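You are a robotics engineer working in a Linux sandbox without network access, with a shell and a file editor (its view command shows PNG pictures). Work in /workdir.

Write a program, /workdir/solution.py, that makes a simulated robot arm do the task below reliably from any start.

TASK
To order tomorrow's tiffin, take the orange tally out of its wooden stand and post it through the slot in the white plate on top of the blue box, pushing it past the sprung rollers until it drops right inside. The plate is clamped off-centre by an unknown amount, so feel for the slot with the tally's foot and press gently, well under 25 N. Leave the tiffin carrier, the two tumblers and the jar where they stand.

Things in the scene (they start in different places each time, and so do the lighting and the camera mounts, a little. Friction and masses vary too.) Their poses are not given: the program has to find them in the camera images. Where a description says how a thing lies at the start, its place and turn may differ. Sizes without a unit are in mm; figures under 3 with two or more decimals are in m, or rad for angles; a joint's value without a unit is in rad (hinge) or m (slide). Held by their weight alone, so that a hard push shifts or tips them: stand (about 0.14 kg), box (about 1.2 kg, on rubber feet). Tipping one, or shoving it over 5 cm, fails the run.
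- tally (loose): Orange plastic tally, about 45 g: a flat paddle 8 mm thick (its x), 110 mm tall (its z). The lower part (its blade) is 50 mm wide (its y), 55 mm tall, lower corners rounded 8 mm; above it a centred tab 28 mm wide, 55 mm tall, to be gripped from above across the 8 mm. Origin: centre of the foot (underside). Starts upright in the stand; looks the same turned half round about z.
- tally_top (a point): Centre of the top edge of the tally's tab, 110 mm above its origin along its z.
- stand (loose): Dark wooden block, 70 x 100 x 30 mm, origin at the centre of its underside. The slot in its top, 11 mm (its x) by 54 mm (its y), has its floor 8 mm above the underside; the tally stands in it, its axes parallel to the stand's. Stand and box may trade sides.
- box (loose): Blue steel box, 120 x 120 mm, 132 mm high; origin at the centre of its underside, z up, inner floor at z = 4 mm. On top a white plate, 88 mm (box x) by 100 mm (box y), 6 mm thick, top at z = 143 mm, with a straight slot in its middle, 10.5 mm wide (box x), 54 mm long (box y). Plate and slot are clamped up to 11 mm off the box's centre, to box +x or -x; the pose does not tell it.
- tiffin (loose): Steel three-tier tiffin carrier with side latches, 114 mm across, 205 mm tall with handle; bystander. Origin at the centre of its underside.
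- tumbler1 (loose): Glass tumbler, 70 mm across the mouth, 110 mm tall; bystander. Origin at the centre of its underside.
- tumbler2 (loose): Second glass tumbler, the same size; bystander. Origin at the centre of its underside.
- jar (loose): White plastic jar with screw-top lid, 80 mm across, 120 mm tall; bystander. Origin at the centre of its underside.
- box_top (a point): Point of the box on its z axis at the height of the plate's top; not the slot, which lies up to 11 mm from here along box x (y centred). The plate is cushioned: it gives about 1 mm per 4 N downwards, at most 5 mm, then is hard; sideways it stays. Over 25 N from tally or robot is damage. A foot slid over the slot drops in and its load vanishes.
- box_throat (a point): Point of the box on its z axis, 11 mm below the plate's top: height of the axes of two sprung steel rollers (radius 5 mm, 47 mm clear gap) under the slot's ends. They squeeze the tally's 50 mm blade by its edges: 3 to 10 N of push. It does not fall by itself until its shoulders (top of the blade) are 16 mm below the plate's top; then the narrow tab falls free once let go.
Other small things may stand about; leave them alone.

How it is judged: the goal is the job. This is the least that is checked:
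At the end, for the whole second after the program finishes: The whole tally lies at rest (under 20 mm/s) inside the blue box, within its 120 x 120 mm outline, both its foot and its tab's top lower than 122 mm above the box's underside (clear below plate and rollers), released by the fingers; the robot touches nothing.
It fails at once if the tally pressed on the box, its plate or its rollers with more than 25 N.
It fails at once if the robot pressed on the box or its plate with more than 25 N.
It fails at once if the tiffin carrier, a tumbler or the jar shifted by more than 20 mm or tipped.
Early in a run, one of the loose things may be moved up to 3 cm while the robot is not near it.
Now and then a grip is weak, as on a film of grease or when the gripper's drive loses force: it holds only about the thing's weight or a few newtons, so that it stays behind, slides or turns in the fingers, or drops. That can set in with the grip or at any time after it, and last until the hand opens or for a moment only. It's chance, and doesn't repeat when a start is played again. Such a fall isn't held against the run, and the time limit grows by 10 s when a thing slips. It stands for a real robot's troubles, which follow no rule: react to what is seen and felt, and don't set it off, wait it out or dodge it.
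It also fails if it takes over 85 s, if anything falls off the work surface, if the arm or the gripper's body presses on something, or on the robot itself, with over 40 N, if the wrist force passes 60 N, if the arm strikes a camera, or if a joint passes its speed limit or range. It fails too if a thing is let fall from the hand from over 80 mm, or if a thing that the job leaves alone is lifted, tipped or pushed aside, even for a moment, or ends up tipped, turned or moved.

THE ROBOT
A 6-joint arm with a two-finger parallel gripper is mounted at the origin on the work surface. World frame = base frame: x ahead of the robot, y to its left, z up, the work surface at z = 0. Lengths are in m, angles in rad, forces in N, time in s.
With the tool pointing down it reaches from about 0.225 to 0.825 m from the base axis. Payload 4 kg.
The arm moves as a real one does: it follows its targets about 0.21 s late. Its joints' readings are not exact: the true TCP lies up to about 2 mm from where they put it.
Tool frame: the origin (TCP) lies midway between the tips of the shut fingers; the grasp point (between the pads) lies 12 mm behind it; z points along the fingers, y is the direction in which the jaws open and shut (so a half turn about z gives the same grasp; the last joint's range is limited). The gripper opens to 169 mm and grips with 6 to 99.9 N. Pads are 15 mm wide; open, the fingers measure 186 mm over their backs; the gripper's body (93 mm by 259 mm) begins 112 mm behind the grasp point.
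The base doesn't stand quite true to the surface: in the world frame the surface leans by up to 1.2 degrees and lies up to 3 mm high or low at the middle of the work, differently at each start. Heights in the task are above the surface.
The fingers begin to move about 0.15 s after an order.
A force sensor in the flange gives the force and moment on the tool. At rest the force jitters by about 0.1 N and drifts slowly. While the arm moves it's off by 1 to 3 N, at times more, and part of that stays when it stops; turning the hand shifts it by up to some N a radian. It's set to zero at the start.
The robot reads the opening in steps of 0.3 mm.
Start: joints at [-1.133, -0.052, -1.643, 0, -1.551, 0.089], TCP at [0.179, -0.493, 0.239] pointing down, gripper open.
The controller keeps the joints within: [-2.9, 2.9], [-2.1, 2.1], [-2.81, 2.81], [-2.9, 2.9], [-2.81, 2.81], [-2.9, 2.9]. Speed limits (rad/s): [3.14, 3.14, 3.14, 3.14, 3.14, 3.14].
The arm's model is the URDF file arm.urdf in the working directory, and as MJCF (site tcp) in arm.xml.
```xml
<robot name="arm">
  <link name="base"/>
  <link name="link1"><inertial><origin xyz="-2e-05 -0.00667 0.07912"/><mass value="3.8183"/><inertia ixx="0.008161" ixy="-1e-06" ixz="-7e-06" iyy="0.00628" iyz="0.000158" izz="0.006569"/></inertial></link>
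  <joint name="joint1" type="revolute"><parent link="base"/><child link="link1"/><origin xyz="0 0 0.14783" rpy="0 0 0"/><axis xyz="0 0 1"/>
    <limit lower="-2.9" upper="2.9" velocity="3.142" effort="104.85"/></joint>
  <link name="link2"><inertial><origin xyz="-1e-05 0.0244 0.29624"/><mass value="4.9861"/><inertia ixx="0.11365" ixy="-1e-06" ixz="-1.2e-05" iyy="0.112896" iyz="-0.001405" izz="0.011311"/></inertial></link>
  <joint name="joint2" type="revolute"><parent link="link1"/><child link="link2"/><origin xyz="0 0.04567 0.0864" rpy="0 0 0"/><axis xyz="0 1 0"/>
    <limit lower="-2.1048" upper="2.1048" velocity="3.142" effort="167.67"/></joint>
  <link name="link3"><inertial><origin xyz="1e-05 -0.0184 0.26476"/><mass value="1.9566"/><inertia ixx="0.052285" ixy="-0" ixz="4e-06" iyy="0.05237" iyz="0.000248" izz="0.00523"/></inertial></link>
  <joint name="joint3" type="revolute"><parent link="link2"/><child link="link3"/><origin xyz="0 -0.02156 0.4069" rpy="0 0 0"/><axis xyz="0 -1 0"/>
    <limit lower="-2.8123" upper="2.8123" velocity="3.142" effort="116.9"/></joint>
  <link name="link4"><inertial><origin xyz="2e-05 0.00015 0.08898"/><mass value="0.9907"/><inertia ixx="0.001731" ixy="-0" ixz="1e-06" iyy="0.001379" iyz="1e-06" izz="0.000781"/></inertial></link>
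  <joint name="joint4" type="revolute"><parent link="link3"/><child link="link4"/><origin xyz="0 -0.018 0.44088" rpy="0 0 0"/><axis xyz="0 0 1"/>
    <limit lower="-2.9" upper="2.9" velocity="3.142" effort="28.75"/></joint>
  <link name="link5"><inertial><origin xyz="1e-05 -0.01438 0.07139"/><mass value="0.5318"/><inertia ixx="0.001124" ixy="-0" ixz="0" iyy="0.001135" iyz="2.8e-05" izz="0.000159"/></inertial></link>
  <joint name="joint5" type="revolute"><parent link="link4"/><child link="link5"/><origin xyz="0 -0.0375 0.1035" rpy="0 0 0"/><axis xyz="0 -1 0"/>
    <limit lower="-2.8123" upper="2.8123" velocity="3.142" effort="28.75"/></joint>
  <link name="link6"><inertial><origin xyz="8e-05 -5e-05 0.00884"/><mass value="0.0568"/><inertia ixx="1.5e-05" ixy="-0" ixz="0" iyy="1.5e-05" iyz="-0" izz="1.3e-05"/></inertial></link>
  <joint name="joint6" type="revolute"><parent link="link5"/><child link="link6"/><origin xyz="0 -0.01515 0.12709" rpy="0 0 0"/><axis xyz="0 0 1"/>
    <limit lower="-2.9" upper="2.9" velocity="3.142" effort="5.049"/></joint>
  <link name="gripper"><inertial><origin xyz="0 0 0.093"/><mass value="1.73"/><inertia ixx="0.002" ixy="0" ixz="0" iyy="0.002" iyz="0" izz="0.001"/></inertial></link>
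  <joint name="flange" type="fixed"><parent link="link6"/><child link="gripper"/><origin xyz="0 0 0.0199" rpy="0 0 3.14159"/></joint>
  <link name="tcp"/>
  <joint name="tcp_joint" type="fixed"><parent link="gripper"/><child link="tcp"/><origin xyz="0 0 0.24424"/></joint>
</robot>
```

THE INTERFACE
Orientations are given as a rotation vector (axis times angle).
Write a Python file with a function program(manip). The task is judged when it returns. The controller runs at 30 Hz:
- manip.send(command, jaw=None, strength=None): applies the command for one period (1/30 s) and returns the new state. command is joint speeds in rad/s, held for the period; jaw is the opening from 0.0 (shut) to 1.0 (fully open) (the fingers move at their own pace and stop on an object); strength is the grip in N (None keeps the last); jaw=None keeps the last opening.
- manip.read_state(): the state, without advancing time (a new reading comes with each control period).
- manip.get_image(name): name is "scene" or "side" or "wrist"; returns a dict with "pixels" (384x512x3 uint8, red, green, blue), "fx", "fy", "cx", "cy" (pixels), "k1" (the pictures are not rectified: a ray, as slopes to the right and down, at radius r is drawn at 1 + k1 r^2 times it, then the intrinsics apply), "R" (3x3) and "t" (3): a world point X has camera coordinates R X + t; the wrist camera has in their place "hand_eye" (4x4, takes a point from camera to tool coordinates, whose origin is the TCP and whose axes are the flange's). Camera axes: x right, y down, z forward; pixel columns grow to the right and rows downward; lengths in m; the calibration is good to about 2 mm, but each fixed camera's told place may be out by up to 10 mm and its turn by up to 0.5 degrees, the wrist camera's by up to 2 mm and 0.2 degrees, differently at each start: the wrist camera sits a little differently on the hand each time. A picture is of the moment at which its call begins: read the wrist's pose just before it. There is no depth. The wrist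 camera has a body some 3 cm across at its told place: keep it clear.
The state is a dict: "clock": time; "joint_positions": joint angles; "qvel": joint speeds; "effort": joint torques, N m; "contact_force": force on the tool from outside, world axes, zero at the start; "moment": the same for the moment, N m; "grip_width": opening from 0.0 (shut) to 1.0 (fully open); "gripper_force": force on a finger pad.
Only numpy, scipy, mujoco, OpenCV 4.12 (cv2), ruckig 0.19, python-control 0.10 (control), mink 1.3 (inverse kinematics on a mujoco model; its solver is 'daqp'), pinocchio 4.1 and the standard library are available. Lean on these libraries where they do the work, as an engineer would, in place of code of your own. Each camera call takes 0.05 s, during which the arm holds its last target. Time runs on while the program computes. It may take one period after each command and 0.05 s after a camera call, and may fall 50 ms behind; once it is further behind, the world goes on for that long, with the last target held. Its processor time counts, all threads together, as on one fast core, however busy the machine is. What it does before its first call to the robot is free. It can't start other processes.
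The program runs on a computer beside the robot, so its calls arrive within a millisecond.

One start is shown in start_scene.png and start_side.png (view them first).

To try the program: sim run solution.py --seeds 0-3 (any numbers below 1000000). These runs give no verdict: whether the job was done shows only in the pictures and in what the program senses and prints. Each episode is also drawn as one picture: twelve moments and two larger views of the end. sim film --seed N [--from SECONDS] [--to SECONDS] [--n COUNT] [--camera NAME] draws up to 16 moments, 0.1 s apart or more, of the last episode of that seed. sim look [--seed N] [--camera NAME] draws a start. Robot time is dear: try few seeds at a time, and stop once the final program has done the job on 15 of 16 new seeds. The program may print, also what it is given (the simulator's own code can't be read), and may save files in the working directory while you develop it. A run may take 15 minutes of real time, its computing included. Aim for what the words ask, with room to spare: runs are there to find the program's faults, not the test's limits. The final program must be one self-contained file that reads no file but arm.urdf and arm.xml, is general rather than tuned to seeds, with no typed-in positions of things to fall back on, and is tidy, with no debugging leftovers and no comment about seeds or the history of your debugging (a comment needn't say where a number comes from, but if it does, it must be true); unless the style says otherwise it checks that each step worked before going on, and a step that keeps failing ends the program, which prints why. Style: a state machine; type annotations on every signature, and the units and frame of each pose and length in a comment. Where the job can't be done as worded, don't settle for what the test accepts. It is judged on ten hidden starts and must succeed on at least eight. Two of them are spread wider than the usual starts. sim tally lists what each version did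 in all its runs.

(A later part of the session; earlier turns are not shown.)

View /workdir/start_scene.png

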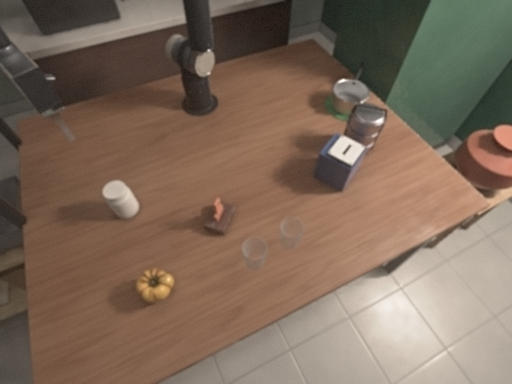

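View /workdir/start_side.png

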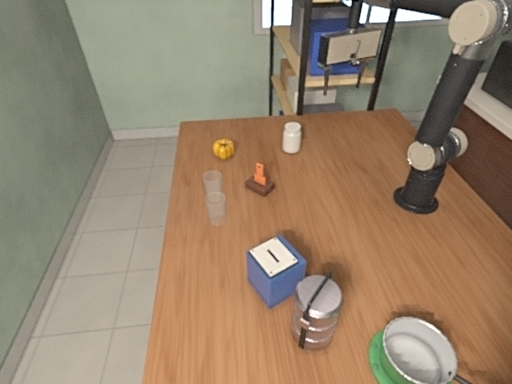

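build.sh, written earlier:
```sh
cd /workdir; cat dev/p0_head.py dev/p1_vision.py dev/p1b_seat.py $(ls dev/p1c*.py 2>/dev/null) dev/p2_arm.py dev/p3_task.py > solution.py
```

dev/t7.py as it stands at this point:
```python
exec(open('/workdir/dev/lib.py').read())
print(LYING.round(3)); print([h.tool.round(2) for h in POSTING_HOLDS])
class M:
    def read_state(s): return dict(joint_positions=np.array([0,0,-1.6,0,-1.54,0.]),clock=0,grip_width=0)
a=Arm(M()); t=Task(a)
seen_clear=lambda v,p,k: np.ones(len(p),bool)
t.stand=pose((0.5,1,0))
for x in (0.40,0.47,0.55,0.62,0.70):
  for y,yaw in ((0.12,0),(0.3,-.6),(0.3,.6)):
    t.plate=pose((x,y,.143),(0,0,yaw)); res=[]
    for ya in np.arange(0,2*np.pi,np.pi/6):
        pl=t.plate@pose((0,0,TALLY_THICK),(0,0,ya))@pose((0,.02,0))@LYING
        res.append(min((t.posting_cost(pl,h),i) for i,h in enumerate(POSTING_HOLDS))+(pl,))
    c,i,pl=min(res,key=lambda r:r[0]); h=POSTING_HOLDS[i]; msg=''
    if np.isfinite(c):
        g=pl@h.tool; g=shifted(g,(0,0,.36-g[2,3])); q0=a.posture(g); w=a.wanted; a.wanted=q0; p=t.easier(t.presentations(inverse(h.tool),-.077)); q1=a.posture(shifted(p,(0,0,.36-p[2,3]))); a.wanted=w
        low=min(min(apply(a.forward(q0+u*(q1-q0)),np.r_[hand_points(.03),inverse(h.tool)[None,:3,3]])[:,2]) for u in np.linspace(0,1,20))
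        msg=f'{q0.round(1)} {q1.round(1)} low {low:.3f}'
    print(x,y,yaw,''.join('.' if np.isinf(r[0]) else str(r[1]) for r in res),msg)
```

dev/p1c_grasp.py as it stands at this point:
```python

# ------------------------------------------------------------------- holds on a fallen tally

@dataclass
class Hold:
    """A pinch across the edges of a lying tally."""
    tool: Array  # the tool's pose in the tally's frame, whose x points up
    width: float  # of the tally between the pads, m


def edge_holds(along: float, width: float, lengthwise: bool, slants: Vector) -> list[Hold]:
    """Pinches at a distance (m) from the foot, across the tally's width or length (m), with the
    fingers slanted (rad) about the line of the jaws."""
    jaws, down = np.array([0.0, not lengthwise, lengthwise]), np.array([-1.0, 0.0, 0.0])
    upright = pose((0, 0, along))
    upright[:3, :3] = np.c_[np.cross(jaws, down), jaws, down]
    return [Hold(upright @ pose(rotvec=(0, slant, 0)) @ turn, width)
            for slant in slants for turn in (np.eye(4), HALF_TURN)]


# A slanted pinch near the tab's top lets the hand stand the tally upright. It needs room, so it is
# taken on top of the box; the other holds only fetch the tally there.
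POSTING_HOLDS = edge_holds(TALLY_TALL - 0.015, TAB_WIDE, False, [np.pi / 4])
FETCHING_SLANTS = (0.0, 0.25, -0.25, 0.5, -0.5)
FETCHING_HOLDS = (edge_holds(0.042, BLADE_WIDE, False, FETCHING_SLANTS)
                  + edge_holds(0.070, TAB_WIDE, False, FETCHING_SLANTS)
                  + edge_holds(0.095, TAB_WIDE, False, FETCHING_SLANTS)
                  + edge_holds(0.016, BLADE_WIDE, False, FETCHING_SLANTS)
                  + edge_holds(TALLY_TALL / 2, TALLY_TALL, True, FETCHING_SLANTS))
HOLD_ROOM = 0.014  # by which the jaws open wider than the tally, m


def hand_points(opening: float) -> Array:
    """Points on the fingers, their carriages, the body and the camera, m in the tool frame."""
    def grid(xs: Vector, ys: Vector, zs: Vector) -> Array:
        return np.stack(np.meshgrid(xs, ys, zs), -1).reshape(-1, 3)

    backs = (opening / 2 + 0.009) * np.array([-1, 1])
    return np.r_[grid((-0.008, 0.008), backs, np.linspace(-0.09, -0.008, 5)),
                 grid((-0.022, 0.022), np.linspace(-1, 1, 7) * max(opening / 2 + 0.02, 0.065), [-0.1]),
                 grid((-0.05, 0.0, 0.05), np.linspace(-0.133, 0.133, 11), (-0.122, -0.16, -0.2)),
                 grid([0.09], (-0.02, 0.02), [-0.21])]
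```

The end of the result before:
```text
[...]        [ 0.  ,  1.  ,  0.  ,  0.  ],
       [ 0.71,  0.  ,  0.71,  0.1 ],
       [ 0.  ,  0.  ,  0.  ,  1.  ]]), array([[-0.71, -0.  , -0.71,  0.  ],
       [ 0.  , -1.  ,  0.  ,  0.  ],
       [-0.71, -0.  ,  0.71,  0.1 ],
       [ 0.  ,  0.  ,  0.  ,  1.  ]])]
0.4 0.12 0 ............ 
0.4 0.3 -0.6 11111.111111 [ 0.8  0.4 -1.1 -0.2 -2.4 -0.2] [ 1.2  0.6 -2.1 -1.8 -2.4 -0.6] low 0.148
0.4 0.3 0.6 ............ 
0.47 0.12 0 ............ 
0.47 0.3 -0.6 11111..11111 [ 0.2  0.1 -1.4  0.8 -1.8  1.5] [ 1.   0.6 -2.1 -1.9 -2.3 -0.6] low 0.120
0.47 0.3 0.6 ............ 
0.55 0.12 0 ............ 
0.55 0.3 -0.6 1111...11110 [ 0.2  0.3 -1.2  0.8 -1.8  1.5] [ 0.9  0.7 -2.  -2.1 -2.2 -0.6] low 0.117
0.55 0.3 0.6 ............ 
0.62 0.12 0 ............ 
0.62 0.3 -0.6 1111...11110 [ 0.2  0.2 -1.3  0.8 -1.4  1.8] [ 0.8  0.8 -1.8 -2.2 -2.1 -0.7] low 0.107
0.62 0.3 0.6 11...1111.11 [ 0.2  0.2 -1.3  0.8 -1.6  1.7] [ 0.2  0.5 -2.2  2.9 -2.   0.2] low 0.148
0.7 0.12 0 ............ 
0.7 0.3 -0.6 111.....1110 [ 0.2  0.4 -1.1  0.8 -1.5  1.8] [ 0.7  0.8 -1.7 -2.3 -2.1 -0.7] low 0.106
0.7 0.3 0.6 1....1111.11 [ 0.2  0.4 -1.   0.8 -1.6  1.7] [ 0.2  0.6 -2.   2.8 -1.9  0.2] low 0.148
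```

```bash
cd /workdir; sed -i 's/False, \[np.pi \/ 4\])/False, [-np.pi \/ 4])/' dev/p1c_grasp.py; sh dev/build.sh; python3 dev/t7.py | tail -15
cat > dev/t8.py <<'E'
exec(open('/workdir/dev/lib.py').read())
ims=[]
for k in keys():
    rec,log=load(k)
    for r in rec[:2]:
        v=mk(r); im=v.pixels[...,::-1].astype(np.uint8); im[~v.bare]=im[~v.bare]*0.5+np.array([120,0,0]); ims.append(im[:260])
cv2.imwrite('m.png',grid(ims,3))
E
python3 dev/t8.py
```

View /workdir/m.png

```text
0.4 0.12 0 111..1111..1 [-0.4 -0.2 -1.7  0.8 -1.9 -1.8] [ 0.2  0.4 -1.2  0.2 -2.4  0.4] low 0.264
0.4 0.3 -0.6 .0011..110.. [ 0.1 -0.  -1.5  0.8 -1.9 -1.8] [ 0.3  0.2 -1.3  0.7 -2.1  1.1] low 0.265
0.4 0.3 0.6 ............ 
0.47 0.12 0 ............ 
0.47 0.3 -0.6 .0011.1110.. [-0.  -0.3 -1.7  0.8 -1.6 -1.5] [ 1.1 -0.1 -1.7 -0.8 -1.6 -1.4] low 0.176
0.47 0.3 0.6 000.0000...0 [-0.  -0.1 -1.6  0.8 -1.7  1.6] [ 0.7 -0.7 -2.1 -0.1 -0.9  0.1] low 0.237
0.55 0.12 0 000.1000.... [-0.3  0.1 -1.4  0.8 -1.8  1.4] [ 0.6 -0.6 -2.1 -0.5 -1.   0.7] low 0.215
0.55 0.3 -0.6 ..00111100.. [-0.  -0.1 -1.6  0.8 -1.6 -1.5] [ 1.   0.  -1.6 -0.8 -1.5 -1.5] low 0.174
0.55 0.3 0.6 000.000....0 [-0.   0.1 -1.4  0.8 -1.7  1.6] [ 0.6 -0.5 -2.   0.  -0.9 -0.1] low 0.246
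0.62 0.12 0 00000000.... [-0.3  0.3 -1.2  0.8 -1.8  1.4] [ 0.5 -0.5 -2.  -0.4 -0.9  0.6] low 0.220
0.62 0.3 -0.6 ..0011110... [-0.   0.1 -1.4  0.8 -1.6 -1.5] [ 0.9  0.1 -1.5 -0.8 -1.5 -1.6] low 0.175
0.62 0.3 0.6 000.000..... [-0.   0.2 -1.2  0.8 -1.7  1.6] [ 0.5 -0.3 -1.9  0.1 -0.8 -0.2] low 0.251
0.7 0.12 0 0000000..... [-0.3  0.  -1.5  0.8 -1.4  1.8] [ 0.4 -0.3 -1.9 -0.4 -0.8  0.5] low 0.228
0.7 0.3 -0.6 ..0011110... [ 0.1 -0.1 -1.6  0.6 -1.1 -1. ] [ 0.8  0.3 -1.3 -0.8 -1.4 -1.6] low 0.200
0.7 0.3 0.6 000000...... [ 0.1  0.  -1.5  0.7 -1.3  2. ] [ 0.4 -0.1 -1.7  0.2 -0.8 -0.3] low 0.260
```

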